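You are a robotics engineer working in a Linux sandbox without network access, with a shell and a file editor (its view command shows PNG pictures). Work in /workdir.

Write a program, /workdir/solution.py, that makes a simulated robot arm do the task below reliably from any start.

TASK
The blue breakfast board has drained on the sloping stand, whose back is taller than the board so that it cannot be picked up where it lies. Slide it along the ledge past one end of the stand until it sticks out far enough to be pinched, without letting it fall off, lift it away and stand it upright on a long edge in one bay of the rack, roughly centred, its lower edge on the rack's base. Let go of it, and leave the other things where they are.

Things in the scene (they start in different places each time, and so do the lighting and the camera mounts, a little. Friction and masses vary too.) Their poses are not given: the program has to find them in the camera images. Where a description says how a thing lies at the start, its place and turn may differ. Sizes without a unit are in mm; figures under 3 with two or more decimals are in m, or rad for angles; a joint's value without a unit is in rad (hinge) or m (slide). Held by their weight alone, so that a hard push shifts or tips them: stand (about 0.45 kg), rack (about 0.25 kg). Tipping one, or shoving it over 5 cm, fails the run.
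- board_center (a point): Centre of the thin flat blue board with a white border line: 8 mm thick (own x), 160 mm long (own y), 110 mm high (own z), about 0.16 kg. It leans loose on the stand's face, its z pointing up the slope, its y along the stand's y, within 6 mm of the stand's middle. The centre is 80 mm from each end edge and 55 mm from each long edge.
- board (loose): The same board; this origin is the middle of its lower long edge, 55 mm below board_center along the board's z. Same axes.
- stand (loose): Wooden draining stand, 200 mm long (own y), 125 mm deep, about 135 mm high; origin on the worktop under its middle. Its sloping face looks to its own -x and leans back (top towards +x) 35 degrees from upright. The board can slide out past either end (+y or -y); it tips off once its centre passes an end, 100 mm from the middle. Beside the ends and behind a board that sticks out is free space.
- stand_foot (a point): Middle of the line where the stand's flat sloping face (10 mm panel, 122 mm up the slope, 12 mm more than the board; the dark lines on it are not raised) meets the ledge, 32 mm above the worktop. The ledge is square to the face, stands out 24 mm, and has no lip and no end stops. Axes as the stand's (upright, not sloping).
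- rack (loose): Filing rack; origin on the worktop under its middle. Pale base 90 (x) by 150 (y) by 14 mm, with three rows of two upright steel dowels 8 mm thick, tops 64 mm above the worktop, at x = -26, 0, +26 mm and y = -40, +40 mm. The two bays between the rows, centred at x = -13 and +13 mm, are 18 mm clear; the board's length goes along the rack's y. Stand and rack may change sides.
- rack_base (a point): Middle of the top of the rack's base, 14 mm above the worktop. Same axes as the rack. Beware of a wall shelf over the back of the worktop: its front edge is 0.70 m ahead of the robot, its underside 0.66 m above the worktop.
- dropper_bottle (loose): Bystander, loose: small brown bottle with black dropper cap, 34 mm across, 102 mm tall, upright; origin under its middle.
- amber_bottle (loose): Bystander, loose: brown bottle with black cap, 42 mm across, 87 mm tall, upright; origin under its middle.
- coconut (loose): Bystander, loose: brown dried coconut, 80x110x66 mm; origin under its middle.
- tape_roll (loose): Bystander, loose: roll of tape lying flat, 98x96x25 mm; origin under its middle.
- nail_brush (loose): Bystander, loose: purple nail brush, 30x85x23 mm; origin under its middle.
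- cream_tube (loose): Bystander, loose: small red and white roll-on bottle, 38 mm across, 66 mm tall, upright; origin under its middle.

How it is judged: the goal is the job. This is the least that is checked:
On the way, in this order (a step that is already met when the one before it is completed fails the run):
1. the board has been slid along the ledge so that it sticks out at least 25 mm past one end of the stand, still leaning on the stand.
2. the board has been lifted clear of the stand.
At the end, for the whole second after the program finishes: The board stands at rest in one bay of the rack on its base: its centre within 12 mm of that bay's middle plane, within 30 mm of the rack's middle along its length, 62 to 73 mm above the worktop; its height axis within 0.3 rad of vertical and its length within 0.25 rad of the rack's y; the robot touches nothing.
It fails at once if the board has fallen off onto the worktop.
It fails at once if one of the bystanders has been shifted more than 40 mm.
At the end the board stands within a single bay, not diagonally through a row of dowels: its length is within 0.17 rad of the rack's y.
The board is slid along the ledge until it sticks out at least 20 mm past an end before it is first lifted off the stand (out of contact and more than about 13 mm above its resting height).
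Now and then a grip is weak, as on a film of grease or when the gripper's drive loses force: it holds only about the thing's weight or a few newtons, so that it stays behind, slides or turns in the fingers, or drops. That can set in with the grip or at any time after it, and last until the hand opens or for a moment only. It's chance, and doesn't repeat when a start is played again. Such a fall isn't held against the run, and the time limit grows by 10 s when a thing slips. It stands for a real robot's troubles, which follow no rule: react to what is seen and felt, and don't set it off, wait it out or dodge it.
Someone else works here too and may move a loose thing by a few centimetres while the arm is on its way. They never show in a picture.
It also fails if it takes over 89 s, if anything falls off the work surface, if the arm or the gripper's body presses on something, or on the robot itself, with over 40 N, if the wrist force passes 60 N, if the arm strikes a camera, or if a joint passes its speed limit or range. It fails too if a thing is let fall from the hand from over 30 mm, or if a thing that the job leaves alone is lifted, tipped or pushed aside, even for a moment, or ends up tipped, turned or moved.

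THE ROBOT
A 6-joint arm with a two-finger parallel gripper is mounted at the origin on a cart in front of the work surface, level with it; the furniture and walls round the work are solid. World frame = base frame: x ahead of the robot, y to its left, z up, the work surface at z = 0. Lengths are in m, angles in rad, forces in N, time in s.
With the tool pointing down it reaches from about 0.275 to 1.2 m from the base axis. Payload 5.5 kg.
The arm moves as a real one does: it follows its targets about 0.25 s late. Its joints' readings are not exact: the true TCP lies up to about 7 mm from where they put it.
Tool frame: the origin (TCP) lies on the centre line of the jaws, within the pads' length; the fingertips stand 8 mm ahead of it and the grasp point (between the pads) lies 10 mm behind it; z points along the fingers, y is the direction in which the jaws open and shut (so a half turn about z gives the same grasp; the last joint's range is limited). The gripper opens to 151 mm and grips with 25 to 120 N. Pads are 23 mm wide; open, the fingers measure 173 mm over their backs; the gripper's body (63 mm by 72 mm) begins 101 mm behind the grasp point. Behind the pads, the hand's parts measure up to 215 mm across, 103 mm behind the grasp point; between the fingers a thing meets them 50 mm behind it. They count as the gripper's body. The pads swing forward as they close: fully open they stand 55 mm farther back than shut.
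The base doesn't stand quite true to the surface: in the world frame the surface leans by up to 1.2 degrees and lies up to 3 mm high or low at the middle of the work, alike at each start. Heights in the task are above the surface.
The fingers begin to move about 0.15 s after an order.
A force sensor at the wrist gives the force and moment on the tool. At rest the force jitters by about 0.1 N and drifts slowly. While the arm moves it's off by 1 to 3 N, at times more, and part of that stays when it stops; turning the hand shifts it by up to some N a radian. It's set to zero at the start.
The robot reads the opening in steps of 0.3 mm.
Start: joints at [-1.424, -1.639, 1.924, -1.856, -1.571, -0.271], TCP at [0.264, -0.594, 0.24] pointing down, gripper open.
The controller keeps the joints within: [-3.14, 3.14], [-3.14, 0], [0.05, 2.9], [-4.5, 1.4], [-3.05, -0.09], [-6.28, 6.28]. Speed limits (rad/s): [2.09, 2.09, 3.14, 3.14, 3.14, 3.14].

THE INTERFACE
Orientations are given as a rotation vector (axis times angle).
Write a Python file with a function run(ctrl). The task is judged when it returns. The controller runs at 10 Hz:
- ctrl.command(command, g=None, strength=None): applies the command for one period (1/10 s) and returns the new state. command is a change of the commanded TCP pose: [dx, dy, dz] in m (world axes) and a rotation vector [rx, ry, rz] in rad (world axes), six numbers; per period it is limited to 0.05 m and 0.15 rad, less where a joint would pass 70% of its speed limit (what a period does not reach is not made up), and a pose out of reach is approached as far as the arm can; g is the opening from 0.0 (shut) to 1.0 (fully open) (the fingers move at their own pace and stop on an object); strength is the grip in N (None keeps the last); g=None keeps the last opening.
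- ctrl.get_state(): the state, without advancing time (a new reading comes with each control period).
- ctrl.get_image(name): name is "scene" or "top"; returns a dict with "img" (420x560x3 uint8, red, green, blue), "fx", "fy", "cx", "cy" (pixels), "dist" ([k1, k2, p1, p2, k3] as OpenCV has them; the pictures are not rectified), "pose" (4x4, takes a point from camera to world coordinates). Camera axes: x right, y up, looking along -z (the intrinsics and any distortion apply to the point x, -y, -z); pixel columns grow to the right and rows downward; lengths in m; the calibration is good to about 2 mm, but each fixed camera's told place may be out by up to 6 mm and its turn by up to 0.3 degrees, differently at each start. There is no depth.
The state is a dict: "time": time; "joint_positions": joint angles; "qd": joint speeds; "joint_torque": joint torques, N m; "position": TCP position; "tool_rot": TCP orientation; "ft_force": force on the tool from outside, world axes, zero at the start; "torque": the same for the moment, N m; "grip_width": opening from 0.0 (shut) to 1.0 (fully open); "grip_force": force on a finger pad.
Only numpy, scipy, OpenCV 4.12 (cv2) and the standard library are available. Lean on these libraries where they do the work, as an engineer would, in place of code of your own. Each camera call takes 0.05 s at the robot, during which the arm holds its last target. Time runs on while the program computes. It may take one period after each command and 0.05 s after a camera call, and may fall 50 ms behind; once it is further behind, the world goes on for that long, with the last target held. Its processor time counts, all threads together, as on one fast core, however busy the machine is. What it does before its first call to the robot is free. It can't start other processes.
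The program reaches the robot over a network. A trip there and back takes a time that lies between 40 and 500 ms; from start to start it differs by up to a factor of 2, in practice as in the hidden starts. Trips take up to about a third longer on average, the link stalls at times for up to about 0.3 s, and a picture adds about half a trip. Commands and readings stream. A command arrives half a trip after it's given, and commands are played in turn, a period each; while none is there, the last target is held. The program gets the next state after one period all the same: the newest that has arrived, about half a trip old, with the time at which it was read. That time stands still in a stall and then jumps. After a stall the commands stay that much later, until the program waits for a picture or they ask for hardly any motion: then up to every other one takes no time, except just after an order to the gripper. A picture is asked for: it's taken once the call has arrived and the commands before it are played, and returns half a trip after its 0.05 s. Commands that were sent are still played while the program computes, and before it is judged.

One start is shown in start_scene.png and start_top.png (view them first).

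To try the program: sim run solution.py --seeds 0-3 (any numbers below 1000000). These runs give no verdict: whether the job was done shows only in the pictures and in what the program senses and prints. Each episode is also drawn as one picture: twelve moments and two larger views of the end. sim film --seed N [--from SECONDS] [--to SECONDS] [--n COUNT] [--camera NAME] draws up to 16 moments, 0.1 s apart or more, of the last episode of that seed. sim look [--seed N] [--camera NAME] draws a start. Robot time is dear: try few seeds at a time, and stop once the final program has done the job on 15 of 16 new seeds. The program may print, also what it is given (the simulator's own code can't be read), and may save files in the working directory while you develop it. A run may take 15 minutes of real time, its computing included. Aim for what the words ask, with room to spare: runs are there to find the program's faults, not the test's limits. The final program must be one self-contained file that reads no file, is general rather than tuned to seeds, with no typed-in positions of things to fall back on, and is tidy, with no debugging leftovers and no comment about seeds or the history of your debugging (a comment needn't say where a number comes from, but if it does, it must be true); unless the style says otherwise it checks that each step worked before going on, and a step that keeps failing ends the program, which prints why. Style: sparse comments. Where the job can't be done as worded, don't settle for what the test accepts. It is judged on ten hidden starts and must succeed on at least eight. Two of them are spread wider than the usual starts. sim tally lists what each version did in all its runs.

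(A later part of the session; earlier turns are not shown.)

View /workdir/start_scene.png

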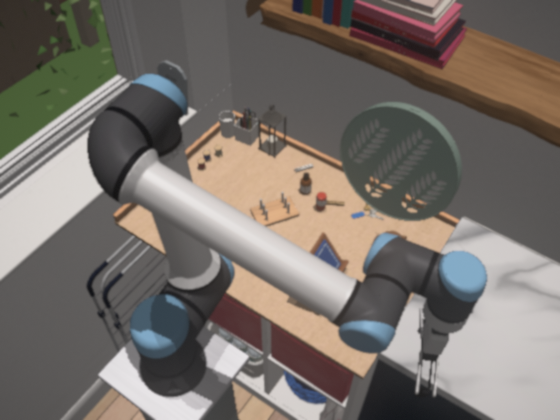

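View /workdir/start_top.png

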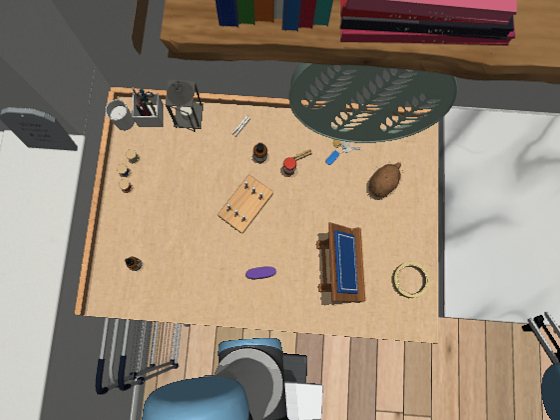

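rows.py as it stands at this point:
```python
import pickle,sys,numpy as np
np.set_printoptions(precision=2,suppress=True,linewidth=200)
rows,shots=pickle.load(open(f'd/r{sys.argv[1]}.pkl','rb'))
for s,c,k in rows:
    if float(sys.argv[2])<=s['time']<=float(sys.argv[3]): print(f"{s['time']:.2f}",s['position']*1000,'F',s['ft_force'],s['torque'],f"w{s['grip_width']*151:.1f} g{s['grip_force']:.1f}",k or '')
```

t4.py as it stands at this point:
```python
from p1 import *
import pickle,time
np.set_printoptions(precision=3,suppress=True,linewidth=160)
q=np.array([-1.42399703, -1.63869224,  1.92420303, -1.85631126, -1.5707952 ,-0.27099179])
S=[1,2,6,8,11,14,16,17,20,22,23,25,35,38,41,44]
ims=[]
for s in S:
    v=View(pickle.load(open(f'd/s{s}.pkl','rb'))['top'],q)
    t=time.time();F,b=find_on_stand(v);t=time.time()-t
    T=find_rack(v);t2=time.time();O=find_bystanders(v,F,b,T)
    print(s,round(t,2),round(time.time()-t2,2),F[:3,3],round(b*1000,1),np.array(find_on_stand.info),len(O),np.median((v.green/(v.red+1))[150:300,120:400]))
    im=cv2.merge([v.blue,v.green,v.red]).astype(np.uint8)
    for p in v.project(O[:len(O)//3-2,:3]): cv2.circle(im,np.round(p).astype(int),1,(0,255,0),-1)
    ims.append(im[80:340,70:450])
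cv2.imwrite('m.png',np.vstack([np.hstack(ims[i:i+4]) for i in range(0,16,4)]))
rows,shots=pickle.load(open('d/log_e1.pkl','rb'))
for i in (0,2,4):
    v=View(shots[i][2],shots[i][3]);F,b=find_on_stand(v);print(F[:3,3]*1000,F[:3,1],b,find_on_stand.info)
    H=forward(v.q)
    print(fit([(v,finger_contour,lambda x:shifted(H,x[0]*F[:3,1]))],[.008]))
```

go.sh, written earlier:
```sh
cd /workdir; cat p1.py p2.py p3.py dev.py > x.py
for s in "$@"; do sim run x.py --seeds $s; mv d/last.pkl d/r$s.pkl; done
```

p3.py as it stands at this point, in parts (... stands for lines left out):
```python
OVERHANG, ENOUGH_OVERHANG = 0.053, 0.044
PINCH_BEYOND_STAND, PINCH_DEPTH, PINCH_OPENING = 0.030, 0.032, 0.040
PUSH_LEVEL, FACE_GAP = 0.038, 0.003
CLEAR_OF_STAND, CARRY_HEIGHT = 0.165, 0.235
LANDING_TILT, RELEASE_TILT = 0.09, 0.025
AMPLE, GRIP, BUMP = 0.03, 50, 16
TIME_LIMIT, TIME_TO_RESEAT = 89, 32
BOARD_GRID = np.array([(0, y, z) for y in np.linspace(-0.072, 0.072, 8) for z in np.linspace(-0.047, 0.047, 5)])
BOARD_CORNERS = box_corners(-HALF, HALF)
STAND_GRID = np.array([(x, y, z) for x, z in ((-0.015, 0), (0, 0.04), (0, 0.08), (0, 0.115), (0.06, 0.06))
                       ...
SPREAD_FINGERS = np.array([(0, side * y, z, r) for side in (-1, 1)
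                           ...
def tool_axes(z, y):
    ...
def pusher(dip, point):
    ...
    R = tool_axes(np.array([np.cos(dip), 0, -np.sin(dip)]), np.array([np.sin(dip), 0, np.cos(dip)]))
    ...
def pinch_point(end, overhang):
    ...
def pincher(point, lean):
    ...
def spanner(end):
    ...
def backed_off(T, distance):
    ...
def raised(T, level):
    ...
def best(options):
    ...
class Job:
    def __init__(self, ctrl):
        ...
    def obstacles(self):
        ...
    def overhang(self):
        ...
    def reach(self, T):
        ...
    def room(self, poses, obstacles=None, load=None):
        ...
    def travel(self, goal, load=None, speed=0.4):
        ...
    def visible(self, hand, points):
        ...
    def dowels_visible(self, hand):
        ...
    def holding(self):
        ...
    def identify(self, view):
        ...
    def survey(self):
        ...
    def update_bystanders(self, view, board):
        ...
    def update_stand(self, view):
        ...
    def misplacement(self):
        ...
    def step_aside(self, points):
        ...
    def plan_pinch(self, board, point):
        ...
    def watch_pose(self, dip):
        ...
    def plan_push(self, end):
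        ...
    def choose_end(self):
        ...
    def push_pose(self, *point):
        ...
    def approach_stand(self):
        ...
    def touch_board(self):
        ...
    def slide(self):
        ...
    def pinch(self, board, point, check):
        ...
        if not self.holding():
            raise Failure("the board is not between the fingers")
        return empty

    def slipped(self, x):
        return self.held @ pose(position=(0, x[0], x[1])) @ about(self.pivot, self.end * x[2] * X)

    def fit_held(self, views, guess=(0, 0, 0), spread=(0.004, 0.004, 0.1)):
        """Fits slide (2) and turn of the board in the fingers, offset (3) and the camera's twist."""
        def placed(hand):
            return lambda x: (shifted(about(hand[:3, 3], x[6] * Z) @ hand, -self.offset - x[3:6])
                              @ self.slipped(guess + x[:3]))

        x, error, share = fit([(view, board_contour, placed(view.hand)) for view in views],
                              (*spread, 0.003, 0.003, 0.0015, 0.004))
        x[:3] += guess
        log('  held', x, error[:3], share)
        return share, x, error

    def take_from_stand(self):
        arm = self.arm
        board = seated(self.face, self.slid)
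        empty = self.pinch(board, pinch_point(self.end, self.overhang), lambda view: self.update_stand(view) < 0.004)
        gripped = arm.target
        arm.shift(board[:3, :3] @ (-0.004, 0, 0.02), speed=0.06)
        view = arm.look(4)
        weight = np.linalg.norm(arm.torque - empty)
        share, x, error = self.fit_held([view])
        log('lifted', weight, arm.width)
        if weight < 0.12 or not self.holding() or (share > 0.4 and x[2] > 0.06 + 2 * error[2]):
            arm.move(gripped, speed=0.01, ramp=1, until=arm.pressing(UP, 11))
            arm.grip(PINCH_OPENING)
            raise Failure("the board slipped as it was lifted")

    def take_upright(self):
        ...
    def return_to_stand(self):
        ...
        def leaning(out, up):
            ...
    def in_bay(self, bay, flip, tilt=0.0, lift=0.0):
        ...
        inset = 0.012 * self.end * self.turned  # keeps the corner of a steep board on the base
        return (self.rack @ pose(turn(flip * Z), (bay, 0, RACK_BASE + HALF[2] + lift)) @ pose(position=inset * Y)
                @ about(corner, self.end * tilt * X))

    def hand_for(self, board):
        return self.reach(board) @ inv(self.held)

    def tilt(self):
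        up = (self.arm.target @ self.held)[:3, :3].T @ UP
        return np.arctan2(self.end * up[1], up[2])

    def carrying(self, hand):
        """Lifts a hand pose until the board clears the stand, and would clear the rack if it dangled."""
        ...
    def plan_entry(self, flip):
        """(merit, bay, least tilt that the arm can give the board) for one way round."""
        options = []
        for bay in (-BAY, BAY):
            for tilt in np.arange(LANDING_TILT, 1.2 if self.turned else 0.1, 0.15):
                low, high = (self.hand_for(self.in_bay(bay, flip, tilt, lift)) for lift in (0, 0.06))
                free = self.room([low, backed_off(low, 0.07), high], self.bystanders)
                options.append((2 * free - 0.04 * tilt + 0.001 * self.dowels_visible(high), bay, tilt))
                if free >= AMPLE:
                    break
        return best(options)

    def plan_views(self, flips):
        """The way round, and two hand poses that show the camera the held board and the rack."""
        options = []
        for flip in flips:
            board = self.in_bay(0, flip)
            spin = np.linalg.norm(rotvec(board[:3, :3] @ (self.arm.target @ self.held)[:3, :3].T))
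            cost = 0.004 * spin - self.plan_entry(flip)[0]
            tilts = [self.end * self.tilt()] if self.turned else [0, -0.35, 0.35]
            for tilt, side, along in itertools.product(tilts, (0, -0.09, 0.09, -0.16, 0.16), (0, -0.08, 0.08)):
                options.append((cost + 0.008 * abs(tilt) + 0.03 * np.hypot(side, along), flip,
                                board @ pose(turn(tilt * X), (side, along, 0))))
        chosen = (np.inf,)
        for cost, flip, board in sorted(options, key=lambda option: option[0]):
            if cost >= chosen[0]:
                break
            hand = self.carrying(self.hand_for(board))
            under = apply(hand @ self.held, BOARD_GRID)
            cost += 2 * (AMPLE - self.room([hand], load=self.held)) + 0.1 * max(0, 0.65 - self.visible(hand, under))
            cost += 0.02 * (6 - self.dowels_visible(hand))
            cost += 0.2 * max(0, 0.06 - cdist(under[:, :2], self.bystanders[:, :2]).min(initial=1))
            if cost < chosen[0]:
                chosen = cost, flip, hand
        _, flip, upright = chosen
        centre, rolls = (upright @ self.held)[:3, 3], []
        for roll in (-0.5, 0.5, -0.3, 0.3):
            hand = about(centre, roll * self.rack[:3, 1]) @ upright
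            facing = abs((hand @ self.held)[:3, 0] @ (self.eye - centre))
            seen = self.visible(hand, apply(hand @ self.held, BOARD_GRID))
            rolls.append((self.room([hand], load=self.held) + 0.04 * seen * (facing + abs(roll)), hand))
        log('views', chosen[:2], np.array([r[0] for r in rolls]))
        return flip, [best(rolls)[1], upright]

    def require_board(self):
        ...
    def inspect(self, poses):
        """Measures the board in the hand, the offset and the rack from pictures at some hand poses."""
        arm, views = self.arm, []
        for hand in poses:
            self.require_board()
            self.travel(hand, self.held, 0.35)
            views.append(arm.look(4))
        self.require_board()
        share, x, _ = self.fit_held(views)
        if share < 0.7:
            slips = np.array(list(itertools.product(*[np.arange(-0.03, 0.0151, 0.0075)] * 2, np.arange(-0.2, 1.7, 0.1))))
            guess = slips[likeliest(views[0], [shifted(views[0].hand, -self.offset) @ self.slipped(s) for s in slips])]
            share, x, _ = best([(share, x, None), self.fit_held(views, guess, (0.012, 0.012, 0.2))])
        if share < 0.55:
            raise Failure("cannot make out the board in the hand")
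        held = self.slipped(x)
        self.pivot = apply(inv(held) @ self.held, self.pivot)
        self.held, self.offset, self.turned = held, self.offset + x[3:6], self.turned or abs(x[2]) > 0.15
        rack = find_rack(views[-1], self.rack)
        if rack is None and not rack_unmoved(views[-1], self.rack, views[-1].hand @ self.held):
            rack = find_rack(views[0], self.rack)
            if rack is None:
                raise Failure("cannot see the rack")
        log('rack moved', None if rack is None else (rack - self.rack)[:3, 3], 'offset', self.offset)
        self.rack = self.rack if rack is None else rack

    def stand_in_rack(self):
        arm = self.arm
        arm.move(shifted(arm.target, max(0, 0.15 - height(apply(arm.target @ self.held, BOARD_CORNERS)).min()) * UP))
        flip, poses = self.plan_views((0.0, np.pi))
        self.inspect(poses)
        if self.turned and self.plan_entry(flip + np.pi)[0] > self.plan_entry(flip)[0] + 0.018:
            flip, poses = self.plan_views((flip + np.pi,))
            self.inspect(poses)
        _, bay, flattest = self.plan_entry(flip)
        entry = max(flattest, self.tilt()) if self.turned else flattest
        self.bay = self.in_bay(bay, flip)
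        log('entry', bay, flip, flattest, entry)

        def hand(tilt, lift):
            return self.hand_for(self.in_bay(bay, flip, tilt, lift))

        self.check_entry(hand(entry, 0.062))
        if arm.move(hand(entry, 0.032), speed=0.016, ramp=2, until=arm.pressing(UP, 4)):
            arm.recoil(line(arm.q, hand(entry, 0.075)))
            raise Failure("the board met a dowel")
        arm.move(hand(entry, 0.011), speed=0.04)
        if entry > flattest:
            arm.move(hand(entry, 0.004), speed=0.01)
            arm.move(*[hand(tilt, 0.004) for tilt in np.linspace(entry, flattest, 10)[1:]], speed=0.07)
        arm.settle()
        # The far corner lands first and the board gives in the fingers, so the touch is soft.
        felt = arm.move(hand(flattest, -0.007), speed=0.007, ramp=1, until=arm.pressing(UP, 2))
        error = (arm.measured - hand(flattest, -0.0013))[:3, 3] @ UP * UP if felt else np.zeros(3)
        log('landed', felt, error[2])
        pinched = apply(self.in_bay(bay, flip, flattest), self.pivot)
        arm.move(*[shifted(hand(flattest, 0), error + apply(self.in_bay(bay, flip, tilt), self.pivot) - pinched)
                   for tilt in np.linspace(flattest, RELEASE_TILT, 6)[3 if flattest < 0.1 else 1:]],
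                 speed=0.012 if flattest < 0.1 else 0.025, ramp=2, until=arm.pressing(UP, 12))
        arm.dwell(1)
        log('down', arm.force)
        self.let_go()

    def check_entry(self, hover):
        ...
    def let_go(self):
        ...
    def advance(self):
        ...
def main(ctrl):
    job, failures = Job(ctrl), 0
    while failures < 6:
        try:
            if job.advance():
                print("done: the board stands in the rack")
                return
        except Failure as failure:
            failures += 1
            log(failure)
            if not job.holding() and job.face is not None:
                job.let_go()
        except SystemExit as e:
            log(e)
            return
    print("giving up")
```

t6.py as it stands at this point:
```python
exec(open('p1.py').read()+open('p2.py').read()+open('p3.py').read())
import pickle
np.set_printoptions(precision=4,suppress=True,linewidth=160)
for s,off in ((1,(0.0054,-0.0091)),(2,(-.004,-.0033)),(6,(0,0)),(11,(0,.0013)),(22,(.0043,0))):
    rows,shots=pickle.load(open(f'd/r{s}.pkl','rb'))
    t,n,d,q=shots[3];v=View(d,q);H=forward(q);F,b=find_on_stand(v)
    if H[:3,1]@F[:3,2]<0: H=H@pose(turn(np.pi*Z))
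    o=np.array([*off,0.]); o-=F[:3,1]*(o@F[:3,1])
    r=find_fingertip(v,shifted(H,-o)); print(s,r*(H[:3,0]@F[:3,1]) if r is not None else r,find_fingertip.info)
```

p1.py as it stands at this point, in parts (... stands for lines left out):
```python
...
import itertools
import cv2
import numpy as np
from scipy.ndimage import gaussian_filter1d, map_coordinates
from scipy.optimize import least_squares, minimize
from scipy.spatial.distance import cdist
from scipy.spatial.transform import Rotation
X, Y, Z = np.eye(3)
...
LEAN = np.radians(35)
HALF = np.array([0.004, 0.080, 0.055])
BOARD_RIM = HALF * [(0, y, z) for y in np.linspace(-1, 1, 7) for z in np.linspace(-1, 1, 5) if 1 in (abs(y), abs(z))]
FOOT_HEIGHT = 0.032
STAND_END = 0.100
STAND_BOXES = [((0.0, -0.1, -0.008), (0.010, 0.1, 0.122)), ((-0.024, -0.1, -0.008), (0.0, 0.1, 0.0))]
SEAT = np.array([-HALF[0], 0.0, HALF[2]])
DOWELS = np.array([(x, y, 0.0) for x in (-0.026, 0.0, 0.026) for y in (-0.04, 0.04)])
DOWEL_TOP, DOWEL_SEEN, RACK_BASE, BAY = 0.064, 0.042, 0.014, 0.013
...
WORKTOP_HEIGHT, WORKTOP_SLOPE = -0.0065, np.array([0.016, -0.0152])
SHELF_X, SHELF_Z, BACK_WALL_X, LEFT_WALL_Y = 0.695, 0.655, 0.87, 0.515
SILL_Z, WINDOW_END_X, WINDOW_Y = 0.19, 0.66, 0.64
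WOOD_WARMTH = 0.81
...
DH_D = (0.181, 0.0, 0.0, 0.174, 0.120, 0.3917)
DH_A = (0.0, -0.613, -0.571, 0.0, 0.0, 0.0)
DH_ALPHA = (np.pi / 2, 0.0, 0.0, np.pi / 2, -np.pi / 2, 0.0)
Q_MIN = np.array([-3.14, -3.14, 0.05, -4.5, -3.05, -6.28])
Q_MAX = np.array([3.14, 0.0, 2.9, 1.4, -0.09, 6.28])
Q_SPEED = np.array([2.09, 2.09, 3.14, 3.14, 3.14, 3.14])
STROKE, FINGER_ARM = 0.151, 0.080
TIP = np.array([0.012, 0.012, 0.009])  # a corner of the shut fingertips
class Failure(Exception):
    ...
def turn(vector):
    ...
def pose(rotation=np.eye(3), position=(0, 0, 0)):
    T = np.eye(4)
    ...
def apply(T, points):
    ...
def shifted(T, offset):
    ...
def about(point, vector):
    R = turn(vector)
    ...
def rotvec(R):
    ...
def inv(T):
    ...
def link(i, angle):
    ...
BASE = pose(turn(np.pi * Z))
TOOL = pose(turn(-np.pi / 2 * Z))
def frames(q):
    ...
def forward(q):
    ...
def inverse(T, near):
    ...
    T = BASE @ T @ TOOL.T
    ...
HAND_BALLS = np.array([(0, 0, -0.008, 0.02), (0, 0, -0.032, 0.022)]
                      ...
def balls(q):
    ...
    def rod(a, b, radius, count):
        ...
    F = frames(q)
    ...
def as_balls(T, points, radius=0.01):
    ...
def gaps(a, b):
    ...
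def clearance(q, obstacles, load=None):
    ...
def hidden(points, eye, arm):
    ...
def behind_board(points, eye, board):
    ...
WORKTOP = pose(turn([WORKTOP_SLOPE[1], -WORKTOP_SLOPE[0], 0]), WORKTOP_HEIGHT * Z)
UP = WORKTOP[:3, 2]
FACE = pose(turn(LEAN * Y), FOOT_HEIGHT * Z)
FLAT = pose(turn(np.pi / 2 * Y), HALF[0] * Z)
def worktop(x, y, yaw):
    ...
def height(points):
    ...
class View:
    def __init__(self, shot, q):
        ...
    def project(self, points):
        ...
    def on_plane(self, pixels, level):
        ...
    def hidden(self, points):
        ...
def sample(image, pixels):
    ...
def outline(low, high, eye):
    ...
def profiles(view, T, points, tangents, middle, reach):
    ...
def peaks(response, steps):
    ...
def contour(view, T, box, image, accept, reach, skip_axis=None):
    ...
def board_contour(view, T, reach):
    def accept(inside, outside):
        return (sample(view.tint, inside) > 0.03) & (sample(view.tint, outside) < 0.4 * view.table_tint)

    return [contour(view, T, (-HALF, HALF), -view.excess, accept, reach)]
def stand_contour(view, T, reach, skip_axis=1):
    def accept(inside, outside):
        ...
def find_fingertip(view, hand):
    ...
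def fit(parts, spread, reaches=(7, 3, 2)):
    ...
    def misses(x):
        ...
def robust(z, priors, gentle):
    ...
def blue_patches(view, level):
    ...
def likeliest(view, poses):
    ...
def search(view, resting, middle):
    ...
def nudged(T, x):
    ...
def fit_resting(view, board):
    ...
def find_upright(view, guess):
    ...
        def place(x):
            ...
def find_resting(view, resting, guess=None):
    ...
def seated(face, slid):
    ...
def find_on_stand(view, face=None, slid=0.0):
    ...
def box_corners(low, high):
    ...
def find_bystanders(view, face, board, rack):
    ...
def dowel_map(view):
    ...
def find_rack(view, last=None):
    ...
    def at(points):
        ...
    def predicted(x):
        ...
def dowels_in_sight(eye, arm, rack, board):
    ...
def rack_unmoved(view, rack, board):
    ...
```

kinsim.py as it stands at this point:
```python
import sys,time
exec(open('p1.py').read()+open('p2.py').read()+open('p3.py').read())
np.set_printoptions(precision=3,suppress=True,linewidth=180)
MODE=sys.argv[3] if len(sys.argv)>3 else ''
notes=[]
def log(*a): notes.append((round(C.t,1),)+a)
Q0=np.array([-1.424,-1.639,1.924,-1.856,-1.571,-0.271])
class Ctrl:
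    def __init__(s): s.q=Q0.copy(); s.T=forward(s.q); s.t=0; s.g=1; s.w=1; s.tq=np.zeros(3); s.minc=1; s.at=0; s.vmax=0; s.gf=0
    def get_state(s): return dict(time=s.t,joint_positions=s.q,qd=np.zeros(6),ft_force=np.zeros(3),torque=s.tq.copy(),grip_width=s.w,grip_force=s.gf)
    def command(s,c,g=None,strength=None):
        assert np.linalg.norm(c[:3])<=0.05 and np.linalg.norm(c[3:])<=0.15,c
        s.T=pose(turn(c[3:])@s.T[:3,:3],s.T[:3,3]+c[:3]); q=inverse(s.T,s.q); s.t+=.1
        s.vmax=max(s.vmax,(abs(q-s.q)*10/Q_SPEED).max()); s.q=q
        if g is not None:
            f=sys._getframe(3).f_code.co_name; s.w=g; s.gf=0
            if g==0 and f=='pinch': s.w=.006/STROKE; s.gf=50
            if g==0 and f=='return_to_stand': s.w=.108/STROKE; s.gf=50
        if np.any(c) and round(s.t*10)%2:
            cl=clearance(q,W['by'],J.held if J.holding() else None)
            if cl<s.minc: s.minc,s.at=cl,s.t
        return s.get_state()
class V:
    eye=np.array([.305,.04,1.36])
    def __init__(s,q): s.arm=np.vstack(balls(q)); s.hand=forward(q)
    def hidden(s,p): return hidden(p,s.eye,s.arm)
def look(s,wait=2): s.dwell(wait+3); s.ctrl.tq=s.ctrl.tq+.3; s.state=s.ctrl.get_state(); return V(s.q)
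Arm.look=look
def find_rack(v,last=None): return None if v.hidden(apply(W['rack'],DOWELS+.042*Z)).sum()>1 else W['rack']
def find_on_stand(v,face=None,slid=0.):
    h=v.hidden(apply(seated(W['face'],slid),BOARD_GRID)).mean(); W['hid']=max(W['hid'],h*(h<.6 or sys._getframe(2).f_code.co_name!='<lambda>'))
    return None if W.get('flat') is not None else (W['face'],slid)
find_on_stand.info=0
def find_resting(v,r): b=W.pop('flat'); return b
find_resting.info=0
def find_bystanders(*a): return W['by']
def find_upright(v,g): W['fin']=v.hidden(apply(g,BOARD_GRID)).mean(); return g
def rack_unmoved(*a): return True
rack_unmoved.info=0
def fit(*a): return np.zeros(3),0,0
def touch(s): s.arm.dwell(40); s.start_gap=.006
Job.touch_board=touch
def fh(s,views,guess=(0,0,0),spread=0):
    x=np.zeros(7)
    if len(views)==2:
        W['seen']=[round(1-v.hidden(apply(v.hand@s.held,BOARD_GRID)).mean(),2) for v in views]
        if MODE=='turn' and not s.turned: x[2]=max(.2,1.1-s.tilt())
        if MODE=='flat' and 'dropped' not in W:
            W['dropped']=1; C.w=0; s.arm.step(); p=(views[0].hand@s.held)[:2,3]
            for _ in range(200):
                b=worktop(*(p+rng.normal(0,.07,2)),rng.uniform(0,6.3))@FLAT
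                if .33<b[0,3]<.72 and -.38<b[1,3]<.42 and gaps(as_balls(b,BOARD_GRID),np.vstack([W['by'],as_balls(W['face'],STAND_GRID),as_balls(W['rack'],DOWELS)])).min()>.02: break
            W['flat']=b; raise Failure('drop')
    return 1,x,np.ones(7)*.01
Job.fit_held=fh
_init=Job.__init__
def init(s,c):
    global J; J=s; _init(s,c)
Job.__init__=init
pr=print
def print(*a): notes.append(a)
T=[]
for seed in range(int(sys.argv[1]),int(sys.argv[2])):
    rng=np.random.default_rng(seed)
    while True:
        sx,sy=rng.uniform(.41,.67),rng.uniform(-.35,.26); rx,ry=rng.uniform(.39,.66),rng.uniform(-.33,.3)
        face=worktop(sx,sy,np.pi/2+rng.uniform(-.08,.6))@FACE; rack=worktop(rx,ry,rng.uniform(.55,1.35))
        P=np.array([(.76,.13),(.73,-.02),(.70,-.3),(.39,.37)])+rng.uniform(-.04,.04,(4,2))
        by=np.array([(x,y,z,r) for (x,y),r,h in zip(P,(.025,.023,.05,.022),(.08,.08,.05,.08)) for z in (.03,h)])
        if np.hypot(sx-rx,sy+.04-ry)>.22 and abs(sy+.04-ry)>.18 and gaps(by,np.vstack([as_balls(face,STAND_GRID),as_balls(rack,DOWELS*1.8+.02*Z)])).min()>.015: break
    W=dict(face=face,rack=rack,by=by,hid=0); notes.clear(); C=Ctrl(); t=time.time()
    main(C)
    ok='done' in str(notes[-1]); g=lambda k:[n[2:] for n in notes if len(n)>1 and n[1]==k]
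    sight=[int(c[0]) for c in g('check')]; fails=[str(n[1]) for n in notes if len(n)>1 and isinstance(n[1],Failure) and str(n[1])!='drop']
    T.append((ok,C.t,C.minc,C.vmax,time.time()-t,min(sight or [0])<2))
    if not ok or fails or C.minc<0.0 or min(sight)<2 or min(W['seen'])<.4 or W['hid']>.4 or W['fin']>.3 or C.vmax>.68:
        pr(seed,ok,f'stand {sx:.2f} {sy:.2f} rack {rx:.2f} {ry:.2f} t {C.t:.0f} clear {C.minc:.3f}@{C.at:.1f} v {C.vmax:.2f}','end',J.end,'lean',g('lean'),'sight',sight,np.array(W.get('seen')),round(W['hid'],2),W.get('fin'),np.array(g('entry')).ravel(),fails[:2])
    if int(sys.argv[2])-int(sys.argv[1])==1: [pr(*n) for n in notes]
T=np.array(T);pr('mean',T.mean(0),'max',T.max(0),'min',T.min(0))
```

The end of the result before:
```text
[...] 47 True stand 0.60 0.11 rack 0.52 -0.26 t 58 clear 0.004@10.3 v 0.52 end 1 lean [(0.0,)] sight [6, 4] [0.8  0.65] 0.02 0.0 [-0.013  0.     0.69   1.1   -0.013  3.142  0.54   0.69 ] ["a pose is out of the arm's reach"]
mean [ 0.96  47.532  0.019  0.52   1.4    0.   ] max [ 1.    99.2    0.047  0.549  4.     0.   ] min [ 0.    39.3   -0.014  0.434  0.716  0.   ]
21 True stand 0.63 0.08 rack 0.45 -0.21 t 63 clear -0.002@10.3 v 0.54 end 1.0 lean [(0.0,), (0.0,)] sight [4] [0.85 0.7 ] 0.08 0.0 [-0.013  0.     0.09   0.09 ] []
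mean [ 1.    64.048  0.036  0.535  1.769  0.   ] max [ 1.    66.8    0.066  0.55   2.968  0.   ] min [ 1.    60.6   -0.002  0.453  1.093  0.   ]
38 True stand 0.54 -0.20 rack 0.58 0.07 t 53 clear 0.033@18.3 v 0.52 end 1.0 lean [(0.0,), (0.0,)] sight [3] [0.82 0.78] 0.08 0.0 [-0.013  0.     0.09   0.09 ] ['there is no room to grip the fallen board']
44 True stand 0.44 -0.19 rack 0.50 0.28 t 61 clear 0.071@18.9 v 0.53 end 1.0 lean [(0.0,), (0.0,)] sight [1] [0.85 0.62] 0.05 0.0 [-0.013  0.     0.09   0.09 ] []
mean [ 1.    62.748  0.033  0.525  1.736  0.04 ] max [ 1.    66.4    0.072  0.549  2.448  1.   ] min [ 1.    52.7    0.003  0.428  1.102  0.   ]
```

```bash
cd /workdir; wc -l p?.py; python3 - <<'E'
s=open('p3.py').read()
s=s.replace('''                free = self.room([low, backed_off(low, 0.07), high], self.bystanders)
''','''                last = self.pivoted(bay, flip, tilt, RELEASE_TILT)
                free = self.room([low, high, last, raised(backed_off(last, 0.06), CLEAR_OF_STAND)], self.bystanders)
''')
s=s.replace('''    def tilt(self):''','''    def pivoted(self, bay, flip, start, tilt):
        """Hand pose once the board, landed at tilt `start`, has given in the fingers down to `tilt`."""
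        before, after = (self.in_bay(bay, flip, angle) for angle in (start, tilt))
        return shifted(self.hand_for(before), apply(after, self.pivot) - apply(before, self.pivot))

    def tilt(self):''')
s=s.replace('''        pinched = apply(self.in_bay(bay, flip, flattest), self.pivot)
        arm.move(*[shifted(hand(flattest, 0), error + apply(self.in_bay(bay, flip, tilt), self.pivot) - pinched)
''','''        arm.move(*[shifted(self.pivoted(bay, flip, flattest, tilt), error)
''')
s=s.replace('''    job, failures = Job(ctrl), 0
    while failures < 6:
        try:
            if job.advance():
''','''    job, failures, tangled = Job(ctrl), 0, False
    while failures < 6:
        try:
            if tangled:
                tangled = False
                job.let_go()
            if job.advance():
''').replace('''            if not job.holding() and job.face is not None:
                job.let_go()
''','''            tangled = not job.holding() and job.face is not None
''')
open('p3.py','w').write(s)
E
export OMP_NUM_THREADS=1; for i in 0 1 2 3; do python3 kinsim.py $((i*15)) $((i*15+15)) turn > k$i.txt 2>&1 & done; wait; cat k?.txt | cut -c1-260; unset OMP_NUM_THREADS; bash go.sh 11 8 16 | grep -v -E '^ +[0-9.]+ (stand|ends|survey on)|drawn|1 run'
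```

```text
  513 p1.py
  186 p2.py
  609 p3.py
 1308 total
1 True stand 0.45 0.24 rack 0.53 -0.26 t 44 clear -0.020@33.7 v 0.55 end 1 lean [(0.0,)] sight [6] [0.85 0.7 ] 0.12 0.0 [-0.013  0.     0.84   1.1  ] []
3 True stand 0.43 -0.21 rack 0.61 0.04 t 40 clear -0.020@31.3 v 0.54 end 1 lean [(0.0,)] sight [5] [0.85 0.78] 0.05 0.0 [0.013 0.    0.24  1.1  ] []
mean [ 1.    43.733  0.019  0.524  1.275  0.   ] max [ 1.    47.8    0.056  0.55   1.67   0.   ] min [ 1.    40.1   -0.02   0.476  0.934  0.   ]
21 True stand 0.63 0.08 rack 0.45 -0.21 t 47 clear -0.002@10.3 v 0.54 end 1 lean [(0.0,)] sight [5] [0.8  0.52] 0.02 0.0 [-0.013  3.142  0.39   1.1  ] []
24 True stand 0.46 0.14 rack 0.53 -0.20 t 44 clear -0.004@32.9 v 0.53 end 1 lean [(0.0,)] sight [6] [0.85 0.7 ] 0.05 0.0 [-0.013  0.     0.99   1.1  ] []
mean [ 1.    43.047  0.033  0.532  1.19   0.   ] max [ 1.    47.4    0.061  0.547  1.722  0.   ] min [ 1.    40.3   -0.004  0.513  0.729  0.   ]
34 True stand 0.50 -0.13 rack 0.47 0.29 t 45 clear -0.008@35.1 v 0.49 end 1 lean [(0.0,)] sight [5] [0.65 0.35] 0.05 0.0 [0.013 3.142 0.09  1.1  ] []
mean [ 1.    42.247  0.024  0.508  1.322  0.   ] max [ 1.    47.5    0.047  0.549  1.978  0.   ] min [ 1.    39.3   -0.008  0.434  1.011  0.   ]
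46 True stand 0.60 0.12 rack 0.41 -0.26 t 47 clear 0.003@10.7 v 0.55 end 1 lean [(0.0,)] sight [5] [0.82 0.55] 0.08 0.325 [-0.013  3.142  0.09   1.1  ] []
mean [ 1.    44.86   0.023  0.532  1.255  0.   ] max [ 1.    48.5    0.047  0.549  1.683  0.   ] min [ 1.    41.2    0.002  0.514  0.775  0.   ]
seed 11: ran (46.12 s, 0.46 s of it while the program computed)
  peaks (forces smoothed over 0.04 s; joint_speed as a share of its limit): {'wrist_N': 3.86, 'joint_speed': 0.53}
  printed:
    11.3 offset [0.0119 0.0036 0.0001] 0.012 [1.3224 1.3374]
    17.9 overhang 0.0521 0.0009
    17.9 lean 0.0
    18.3    route 3 0.025 0.0202 0.0103
    25.0   held [-0.0002  0.0001  0.0075 -0.0001  0.     -0.     -0.0005] [0.0034 0.004  0.0107] 0.9646
    25.0 lifted 0.3346 0.0061
    25.9 views (np.float64(-0.046532924914387756), 0.0) [0.0694 0.0581 0.0545 0.0437]
    25.9    route 2 0.025 0.025 0.0275
    31.5   held [ 0.002  -0.003   0.0086 -0.0047 -0.0044  0.0007  0.002 ] [0.0033 0.0016 0.0093] 0.9722
    31.5 rack moved [ 0.  0. -0.] offset [ 0.0063 -0.0008  0.0008]
    31.5 entry -0.013 0.0 0.09 0.09
    33.9 check 4 True [0.3056 0.3047 0.2984 0.3032]
    40.9 landed False 0.0
    41.8 down [ 0.7485 -1.0938  1.8629]
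    44.6 survey upright [ 0.424  -0.2488  0.0731] 0.9603 0.9832
    44.6 final -0.0141 0.0016 0.0036 0.0074
    done: the board stands in the rack
seed 8: ran (43.9 s, 0.38 s of it while the program computed)
  peaks (forces smoothed over 0.04 s; joint_speed as a share of its limit): {'wrist_N': 6.84, 'joint_speed': 0.53}; upsets: ['rack was moved 16 mm at 2.9 s']
  printed:
    10.5 offset [ 0.0044  0.0048 -0.    ] 0.006 [1.3045 1.2575]
    17.0 overhang 0.0504 0.0018
    17.0 lean 0.0
    17.4    route 3 0.025 0.024 0.009
    23.7   held [-0.0001 -0.0013  0.0072  0.0005 -0.0014  0.0005  0.0009] [0.0035 0.0044 0.0133] 1.0
    23.7 lifted 0.3178 0.0061
    24.6 views (np.float64(-0.045817792059456915), 0.0) [0.0654 0.0623 0.0507 0.048 ]
    29.1   held [ 0.0023 -0.0075  0.0207 -0.0013 -0.0013 -0.0002  0.0004] [0.0033 0.0017 0.0112] 0.9609
    29.1 rack moved [ 0.0089  0.0129 -0.0001] offset [ 0.0015  0.0028 -0.0002]
    29.1 entry -0.013 0.0 0.09 0.09
    31.6 check 4 True [0.2761 0.2703 0.2895 0.2773]
    31.6   held [-0.0012 -0.0015 -0.0157 -0.0001  0.0008  0.0003 -0.0006] [0.0037 0.0049 0.0206] 0.9767
    38.6 landed False 0.0
    39.5 down [ 0.6758  0.1192 -1.8327]
    42.4 survey upright [ 0.5519 -0.1154  0.0731] 0.9048 0.9914
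    42.4 final -0.0108 -0.0053 -0.0032 -0.0173
    done: the board stands in the rack
seed 16: ran (48.63 s, 0.66 s of it while the program computed)
  peaks (forces smoothed over 0.04 s; joint_speed as a share of its limit): {'wrist_N': 2.5, 'joint_speed': 0.52}; upsets: ['rack was moved 20 mm at 2.0 s']
  printed:
    10.6 offset [0.0085 0.0066 0.    ] 0.009 [1.2686 1.0337]
    17.0 overhang 0.0505 0.002
    17.1 lean 0.0
    17.5    route 3 0.025 0.0231 0.0081
    23.6   held [-0.     -0.0015  0.0028  0.     -0.0011  0.0005  0.0012] [0.0035 0.0043 0.0122] 1.0
    23.6 lifted 0.3965 0.0061
    24.5 views (np.float64(-0.04472339690295937), 0.0) [0.0726 0.0535 0.0576 0.0403]
    29.1   held [ 0.0011 -0.0039  0.0007 -0.0027 -0.0026  0.0001  0.0001] [0.0036 0.0045 0.0339] 0.1573
    29.2   held [ 0.0019 -0.0114 -0.0023  0.0004  0.0001 -0.      0.    ] [0.0044 0.0068 0.0322] 0.1685
    29.2 cannot make out the board in the hand
    29.4 views (np.float64(-0.047400000000000005), 0.0) [0.0726 0.0535 0.0576 0.0403]
    32.7   held [ 0.0006 -0.0034  0.0033 -0.0024 -0.0021  0.0001  0.0002] [0.0036 0.0045 0.0365] 0.1534
    32.8   held [ 0.0014 -0.0102 -0.0032  0.0005  0.0002 -0.      0.    ] [0.0044 0.0068 0.0362] 0.1582
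    32.8 cannot make out the board in the hand
    33.1 views (np.float64(-0.047400000000000005), 0.0) [0.0726 0.0535 0.0576 0.0403]
    36.3   held [ 0.0006 -0.0034  0.004  -0.0024 -0.0021  0.0001  0.0002] [0.0036 0.0045 0.0366] 0.1534
    36.4   held [ 0.0014 -0.0101 -0.0028  0.0005  0.0002 -0.      0.    ] [0.0044 0.0068 0.0362] 0.1582
    36.4 cannot make out the board in the hand
    36.7 views (np.float64(-0.047400000000000005), 0.0) [0.0726 0.0535 0.0576 0.0403]
    39.9   held [ 0.0005 -0.0034  0.0058 -0.0025 -0.0021  0.0001  0.0002] [0.0036 0.0045 0.0364] 0.1525
    40.1   held [ 0.0013 -0.0102 -0.0009  0.0005  0.0002 -0.      0.0001] [0.0044 0.0068 0.0361] 0.1582
    40.1 cannot make out the board in the hand
    40.3 views (np.float64(-0.047400000000000005), 0.0) [0.0726 0.0535 0.0576 0.0403]
    43.6   held [ 0.0006 -0.0034  0.0044 -0.0024 -0.0021  0.0001  0.0002] [0.0036 0.0045 0.0364] 0.1534
    43.6   held [ 0.0014 -0.0101 -0.0025  0.0005  0.0002 -0.      0.    ] [0.0044 0.0068 0.036 ] 0.1582
    43.6 cannot make out the board in the hand
    43.9 views (np.float64(-0.047400000000000005), 0.0) [0.0726 0.0535 0.0576 0.0403]
    47.2   held [ 0.0007 -0.0033  0.0057 -0.0024 -0.0021  0.0001  0.0002] [0.0036 0.0045 0.0365] 0.1534
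    47.2   held [ 0.0014 -0.01   -0.0004  0.0005  0.0002 -0.      0.    ] [0.0044 0.0068 0.0362] 0.1582
    47.2 cannot make out the board in the hand
    giving up
```

```bash
cd /workdir; python3 rows.py 8 37 40.3 | awk 'NR%2'; cat > z.py <<'E'
exec(open('p1.py').read()+open('p2.py').read()+open('p3.py').read())
import pickle,sys
ims=[]
for s,t0,t1 in ((16,26,30),(8,26,30),(11,28,32)):
    rows,shots=pickle.load(open(f'd/r{s}.pkl','rb'))
    row=[]
    for t,n,d,q in shots:
        if t0<t<t1:
            v=View(d,q); c=v.project(v.hand[:3,3]).astype(int)
            sl=np.s_[c[1]-80:c[1]+20,c[0]-50:c[0]+50]
            row+= [cv2.resize(d['img'][sl][...,::-1],None,fx=4,fy=4,interpolation=cv2.INTER_NEAREST), cv2.resize(cv2.cvtColor(np.clip(128+300*v.tint[sl],0,255).astype(np.uint8),8),None,fx=4,fy=4,interpolation=0)]
    ims.append(np.hstack(row))
cv2.imwrite('m.png',np.vstack(ims))
E
python3 z.py
```

View /workdir/m.png

```text
37.06 [509.49 -77.34 110.99] F [ 0.17 -0.09 -0.91] [-0.05 -0.1  -0.  ] w6.1 g49.5 
37.26 [509.54 -77.37 109.62] F [ 0.25 -0.14 -0.92] [-0.06 -0.1  -0.  ] w6.1 g49.5 
37.48 [509.55 -77.38 108.09] F [ 0.4  -0.12 -1.51] [-0.07 -0.1  -0.  ] w6.1 g49.5 
37.67 [509.59 -77.41 106.73] F [-0.    0.23 -1.28] [-0.06 -0.11  0.  ] w6.1 g49.5 
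37.88 [509.63 -77.44 105.36] F [-0.06 -0.13 -1.35] [-0.07 -0.11  0.  ] w6.1 g49.5 
38.08 [509.61 -77.45 103.95] F [ 0.11  0.2  -1.2 ] [-0.06 -0.1  -0.  ] w6.1 g49.5 
38.27 [509.66 -77.48 102.65] F [ 0.22  0.25 -1.33] [-0.06 -0.1   0.  ] w6.1 g49.5 
38.47 [509.66 -77.5  101.27] F [ 0.3   0.02 -1.35] [-0.06 -0.1  -0.  ] w6.1 g49.5 
38.67 [509.66 -77.5   99.87] F [ 0.56  0.21 -1.25] [-0.05 -0.1  -0.01] w6.1 g49.5 
38.87 [509.67 -77.5   98.5 ] F [ 0.55 -0.04 -1.18] [-0.05 -0.11 -0.  ] w6.1 g49.5 
39.07 [509.42 -77.27  97.59] F [ 0.37  0.31 -1.08] [-0.06 -0.1  -0.01] w6.1 g49.5 
39.24 [508.52 -76.54  97.84] F [ 0.08  0.11 -1.64] [-0.06 -0.1   0.  ] w6.1 g49.5 
39.47 [507.08 -75.29  97.98] F [ 0.68  0.12 -1.83] [-0.06 -0.1  -0.01] w6.1 g49.5 
39.65 [506.05 -74.42  96.88] F [ 0.05 -0.28 -1.6 ] [-0.06 -0.1   0.  ] w6.1 g49.5 
39.80 [505.52 -73.97  96.  ] F [-0.09 -0.21 -0.92] [-0.17 -0.2  -0.01] w6.1 g49.6 
40.08 [505.25 -73.72  95.51] F [ 0.35 -0.07 -0.1 ] [-0.08 -0.12 -0.01] w33.8 g0.0 
40.26 [505.22 -73.68  95.52] F [ 0.33 -0.25 -0.31] [-0.09 -0.14 -0.01] w38.3 g0.0
```

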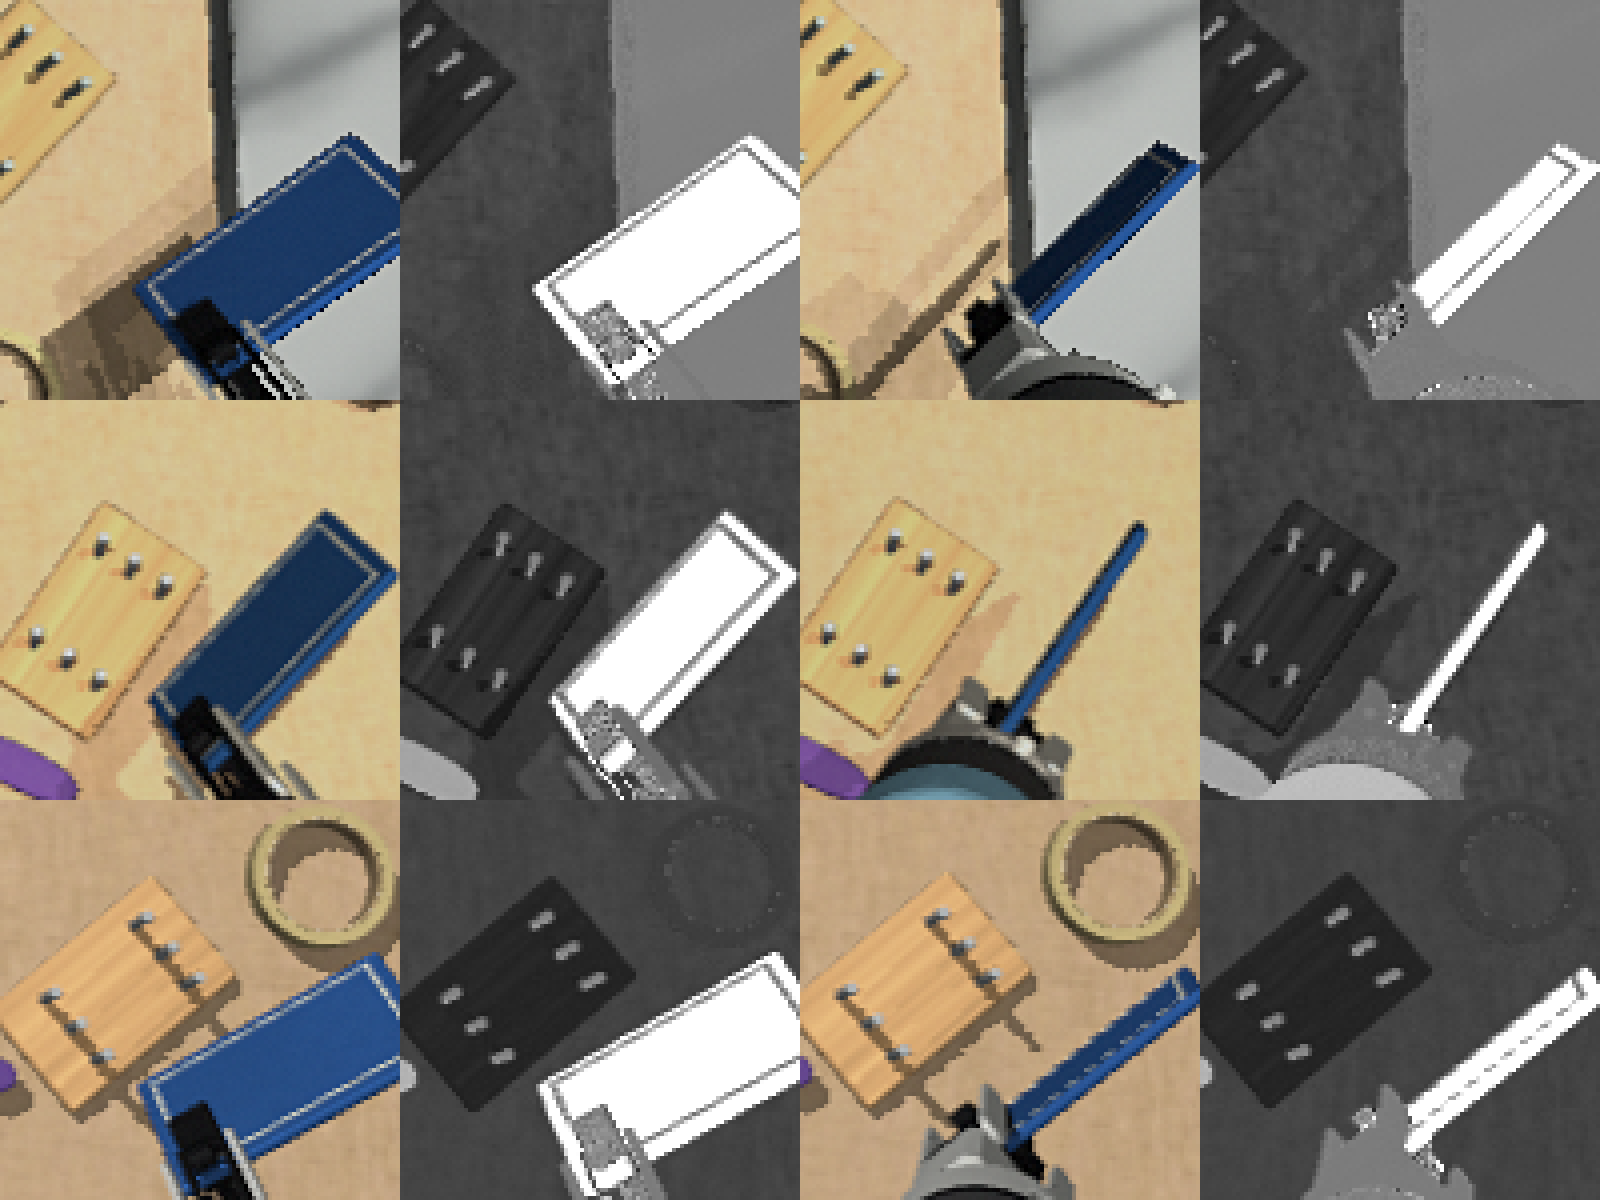

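```bash
cd /workdir; python3 - <<'E'
s=open('p1.py').read()
s=s.replace('''        return (sample(view.tint, inside) > 0.03) & (sample(view.tint, outside) < 0.4 * view.table_tint)

    return [contour(view, T, (-HALF, HALF), -view.excess, accept, reach)]''','''        inside, outside = sample(view.tint, inside), sample(view.tint, outside)
        return (inside > 0.03) & (outside < np.minimum(inside - 0.1, 0.04))

    return [contour(view, T, (-HALF, HALF), view.red - view.blue, accept, reach)]''')
open('p1.py','w').write(s)
s=open('p3.py').read()
a=s.index('    def fit_held('); b=s.index('    def take_from_stand')
s=s[:a]+'''    def fit_held(self, views, guess=(0, 0, 0), spread=(0.002, 0.0007, 0.1)):
        """Fits the board's slide (2) and turn in the fingers, the offset (3), the camera's twist and,
        for all but the last view, the arm's different error (2) in another posture."""
        def placed(view):
            def place(x):
                error = self.offset + x[3:6] + (view is not views[-1]) * np.append(x[7:9], 0)
                return shifted(about(view.hand[:3, 3], x[6] * Z) @ view.hand, -error) @ self.slipped(guess + x[:3])
            return view, board_contour, place

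        x, error, share = fit([placed(view) for view in views], (*spread, 0.004, 0.004, 0.0007, 0.004, 0.002, 0.002))
        x[:3] += guess
        log('  held', x, error[:3], share)
        return share, x, error

'''+s[b:]
s=s.replace("        if share < 0.7:\n            slips","        if share < 0.7 or abs(x[2]) > 0.1:\n            slips")
s=s.replace("share, x, _ = best([(share, x, None), self.fit_held(views, guess, (0.012, 0.012, 0.2))])","share, x, _ = best([(share - 0.05, x, None), self.fit_held(views, guess, (0.012, 0.012, 0.2))])")
s=s.replace("            if cost < chosen[0]:","            cost += 0.15 * np.maximum(abs(under[:, :2].mean(0) - (0.55, 0.03)) - (0.14, 0.3), 0).sum()\n            if cost < chosen[0]:")
s=s.replace('''            arm.move(hand(entry, 0.004), speed=0.01)
            arm.move(*[hand(tilt, 0.004) for tilt in np.linspace(entry, flattest, 10)[1:]], speed=0.07)
''','''            arm.move(*[hand(tilt, 0.008) for tilt in np.linspace(entry, flattest, 10)], speed=0.07)
''')
s=s.replace('''        felt = arm.move(hand(flattest, -0.007), speed=0.007, ramp=1, until=arm.pressing(UP, 2))
        error = (arm.measured - hand(flattest, -0.0013))[:3, 3] @ UP * UP if felt else np.zeros(3)
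''','''        felt = arm.move(hand(flattest, -0.013), speed=0.007, ramp=1, until=arm.pressing(UP, 2))
        error = UP * ((arm.measured - hand(flattest, -0.0013))[:3, 3] @ UP if felt else -0.004)
''')
open('p3.py','w').write(s)
E
sed -i 's/x=np.zeros(7)/x=np.zeros(9)/' kinsim.py; python3 t4.py 2>&1| cut -c1-70 | head -16; bash go.sh 16 20 23 35 41 | grep -v -E '^ +[0-9.]+ (stand|ends|survey on|views|lean|entry| +route)|drawn|1 run'
```

```text
Traceback (most recent call last):
  File "/workdir/t4.py", line 10, in <module>
    T=find_rack(v);t2=time.time();O=find_bystanders(v,F,b,T)
                                    ~~~~~~~~~~~~~~~^^^^^^^^^
  File "/workdir/p1.py", line 443, in find_bystanders
    for points in (stand, apply(board, box_corners(-HALF - 0.005, HALF
                          ~~~~~^^^^^^^^^^^^^^^^^^^^^^^^^^^^^^^^^^^^^^^
  File "/workdir/p1.py", line 56, in apply
    return np.asarray(points) @ T[:3, :3].T + T[:3, 3]
                                ~^^^^^^^^
IndexError: invalid index to scalar variable.
seed 16: ran (41.63 s, 0.28 s of it while the program computed)
  peaks (forces smoothed over 0.04 s; joint_speed as a share of its limit): {'wrist_N': 4.75, 'joint_speed': 0.44}; upsets: ['rack was moved 20 mm at 2.0 s']
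  printed:
    10.5 offset [0.0085 0.0068 0.    ] 0.009 [1.2438 1.0995]
    16.9 overhang 0.0507 0.0018
    23.4   held [ 0.     -0.0001  0.0029  0.0002 -0.0002  0.0001  0.0013 -0.      0.    ] [0.0026 0.001  0.012 ] 1.0
    23.4 lifted 0.4236 0.0061
    27.8   held [ 0.0008 -0.0001 -0.0004 -0.0013 -0.0041  0.0001  0.0017  0.0001 -0.0001] [0.0025 0.001  0.0097] 1.0
    27.9 rack moved [ 0.0195 -0.0039  0.0004] offset [0.0054 0.0025 0.0001]
    30.5 check 4 True [0.2796 0.3096 0.302  0.291 ]
    36.6 landed True 0.0019
    37.5 down [ 1.2086 -1.2347  2.9453]
    40.2 survey upright [ 0.5401 -0.3219  0.0761] 0.8968 0.9917
    40.2 final -0.0121 0.001 0.0061 0.0088
    done: the board stands in the rack
seed 20: ran (50.11 s, 0.97 s of it while the program computed)
  peaks (forces smoothed over 0.04 s; joint_speed as a share of its limit): {'wrist_N': 3.17, 'joint_speed': 0.54}; upsets: ['rack was moved 26 mm at 2.3 s']
  printed:
    11.0 offset [ 0.0019  0.0078 -0.0001] 0.005 [1.4638 1.4983]
    17.2 overhang 0.0544 -0.002
    24.0   held [-0.      0.0001  0.0017  0.0003 -0.0007 -0.     -0.0002  0.      0.    ] [0.0026 0.001  0.0113] 1.0
    24.0 lifted 0.356 0.0061
    29.7   held [ 0.0005 -0.0001  0.0115 -0.0023 -0.0045  0.0001  0.0008 -0.0021 -0.0007] [0.0025 0.001  0.0168] 0.3568
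    29.8   held [ 0.0022 -0.006   0.0038 -0.0025 -0.0037  0.      0.0012 -0.001   0.0014] [0.0052 0.0059 0.0188] 0.3716
    29.8 cannot make out the board in the hand
    33.5   held [ 0.0004 -0.0001  0.0058 -0.0023 -0.0046  0.0001  0.001  -0.0023 -0.0001] [0.0025 0.001  0.0171] 0.3607
    33.5   held [ 0.002  -0.0051  0.0035 -0.0018 -0.0041  0.      0.0011 -0.001   0.0015] [0.0052 0.006  0.0193] 0.3626
    33.5 cannot make out the board in the hand
    37.2   held [ 0.0002 -0.     -0.0211 -0.0022 -0.0055  0.      0.0011 -0.0002  0.0002] [0.0025 0.001  0.0353] 0.2088
    37.3   held [ 0.0025 -0.0074  0.0088 -0.0024 -0.0033  0.      0.0014 -0.0006  0.0013] [0.0052 0.006  0.0201] 0.3552
    37.3 cannot make out the board in the hand
    41.1   held [ 0.0004 -0.0001  0.0059 -0.0023 -0.0046  0.0001  0.0009 -0.0023 -0.0001] [0.0025 0.001  0.0173] 0.3552
    41.1   held [ 0.002  -0.0051  0.003  -0.0018 -0.0041  0.      0.0011 -0.001   0.0016] [0.0052 0.006  0.0192] 0.3681
    41.1 cannot make out the board in the hand
    44.8   held [ 0.0006 -0.0001  0.0116 -0.0017 -0.0052  0.      0.0004 -0.0009 -0.0011] [0.0025 0.001  0.0199] 0.3571
    44.9   held [ 0.0019 -0.0047  0.0027 -0.002  -0.0045  0.      0.0009 -0.0005  0.001 ] [0.0052 0.0062 0.0216] 0.3497
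    44.9 cannot make out the board in the hand
    48.6   held [ 0.0004 -0.0001  0.0038 -0.0024 -0.0045  0.0001  0.0011 -0.0024 -0.    ] [0.0025 0.001  0.0169] 0.3696
    48.7   held [ 0.0018 -0.0049  0.0018 -0.0026 -0.0038  0.      0.0013 -0.0012  0.0018] [0.0052 0.0059 0.0179] 0.3661
    48.7 cannot make out the board in the hand
    giving up
seed 23: ran (60.73 s, 1.08 s of it while the program computed)
  peaks (forces smoothed over 0.04 s; joint_speed as a share of its limit): {'wrist_N': 21.67, 'joint_speed': 0.3}; upsets: ['rack was moved 27 mm at 2.5 s']
  printed:
    11.5 offset [-0.0095  0.0052 -0.0002] -0.009 [0.9167 1.1732]
    14.7 the hand bumped into something
    23.6 the hand bumped into something
    32.6 the hand bumped into something
    41.5 the hand bumped into something
    50.4 the hand bumped into something
    59.1 the hand bumped into something
    giving up
seed 35: ran (60.49 s, 1.99 s of it while the program computed)
  peaks (forces smoothed over 0.04 s; joint_speed as a share of its limit): {'wrist_N': 6.15, 'joint_speed': 0.53}; upsets: ['rack was moved 22 mm at 2.4 s']
  printed:
    10.0 offset [-0.001   0.0003 -0.    ] -0.001 [0.3012 0.4719]
    16.1 overhang 0.0591 -0.0062
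    22.9   held [-0.      0.      0.0084 -0.0002  0.0003 -0.     -0.0011  0.      0.    ] [0.0026 0.001  0.0113] 0.8214
    22.9 lifted 0.3038 0.0061
    28.4   held [ 0.0002 -0.0001  0.0172 -0.0026 -0.0038 -0.     -0.0007 -0.0017 -0.0014] [0.0025 0.001  0.0104] 0.7447
    28.5 rack moved [ 0.0034 -0.0219  0.0004] offset [ 0.0025 -0.0027  0.0001]
    30.9 check 4 True [0.2559 0.2545 0.2517 0.2438]
    37.4 landed True -0.001
    38.3 down [ 0.8203 -0.4118  4.4348]
    44.2 cannot find the board anywhere it could be taken from
    47.1 cannot find the board anywhere it could be taken from
    50.2 cannot find the board anywhere it could be taken from
    53.2 cannot find the board anywhere it could be taken from
    56.2 cannot find the board anywhere it could be taken from
    59.1 cannot find the board anywhere it could be taken from
    giving up
seed 41: ran (64.87 s, 0.44 s of it while the program computed)
  peaks (forces smoothed over 0.04 s; joint_speed as a share of its limit): {'wrist_N': 8.76, 'joint_speed': 0.52}; upsets: ['rack was moved 15 mm at 23.2 s']
  printed:
    8.6 offset [ 0.0073 -0.0013  0.0001] 0.006 [0.7324 0.203 ]
    14.6 overhang 0.0517 0.0009
    21.1   held [ 0.0001 -0.      0.0026  0.001  -0.0015  0.0001  0.0001  0.      0.    ] [0.0026 0.001  0.0143] 0.981
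    21.1 lifted 0.4416 0.0061
    25.7   held [ 0.0002 -0.0002  0.002  -0.0013  0.0005  0.0001  0.0013 -0.0009  0.0021] [0.0026 0.001  0.0109] 0.8226
    25.7 rack moved [ 0.0012 -0.0147  0.0002] offset [ 0.0052 -0.0012  0.0002]
    28.6 check 4 True [0.3004 0.2941 0.2929 0.2977]
    28.6   held [ 0.0002 -0.0001  0.0059  0.0021  0.0023  0.0001  0.      0.      0.    ] [0.0026 0.001  0.0138] 1.0
    35.2 landed True 0.0014
    36.1 down [ 1.095  -1.4083  3.4487]
    39.2 survey upright [0.4158 0.2033 0.0661] 0.8595 1.0
    39.2 final 0.0283 -0.0238 1.0 -0.0
    the board is not in a bay; taking it again
    49.4   held [-0.0007 -0.0003  0.0079  0.0025  0.0022  0.0003 -0.      0.001  -0.0007] [0.0026 0.001  0.0114] 0.9839
    49.5 rack moved [-0.0225  0.0199 -0.0007] offset [0.0076 0.0009 0.0005]
    52.8 check 4 True [0.3059 0.3056 0.2917 0.3039]
    52.8   held [-0.0009 -0.     -0.0087  0.0032 -0.0024  0.     -0.0002  0.      0.    ] [0.0026 0.001  0.0234] 1.0
    59.1 landed True -0.0002
    60.1 down [ 1.2518 -1.3349  3.9501]
    63.4 survey upright [0.4141 0.206  0.066 ] 0.8889 1.0
    63.4 final 0.0145 0.0029 0.0011 -0.0024
    done: the board stands in the rack
```

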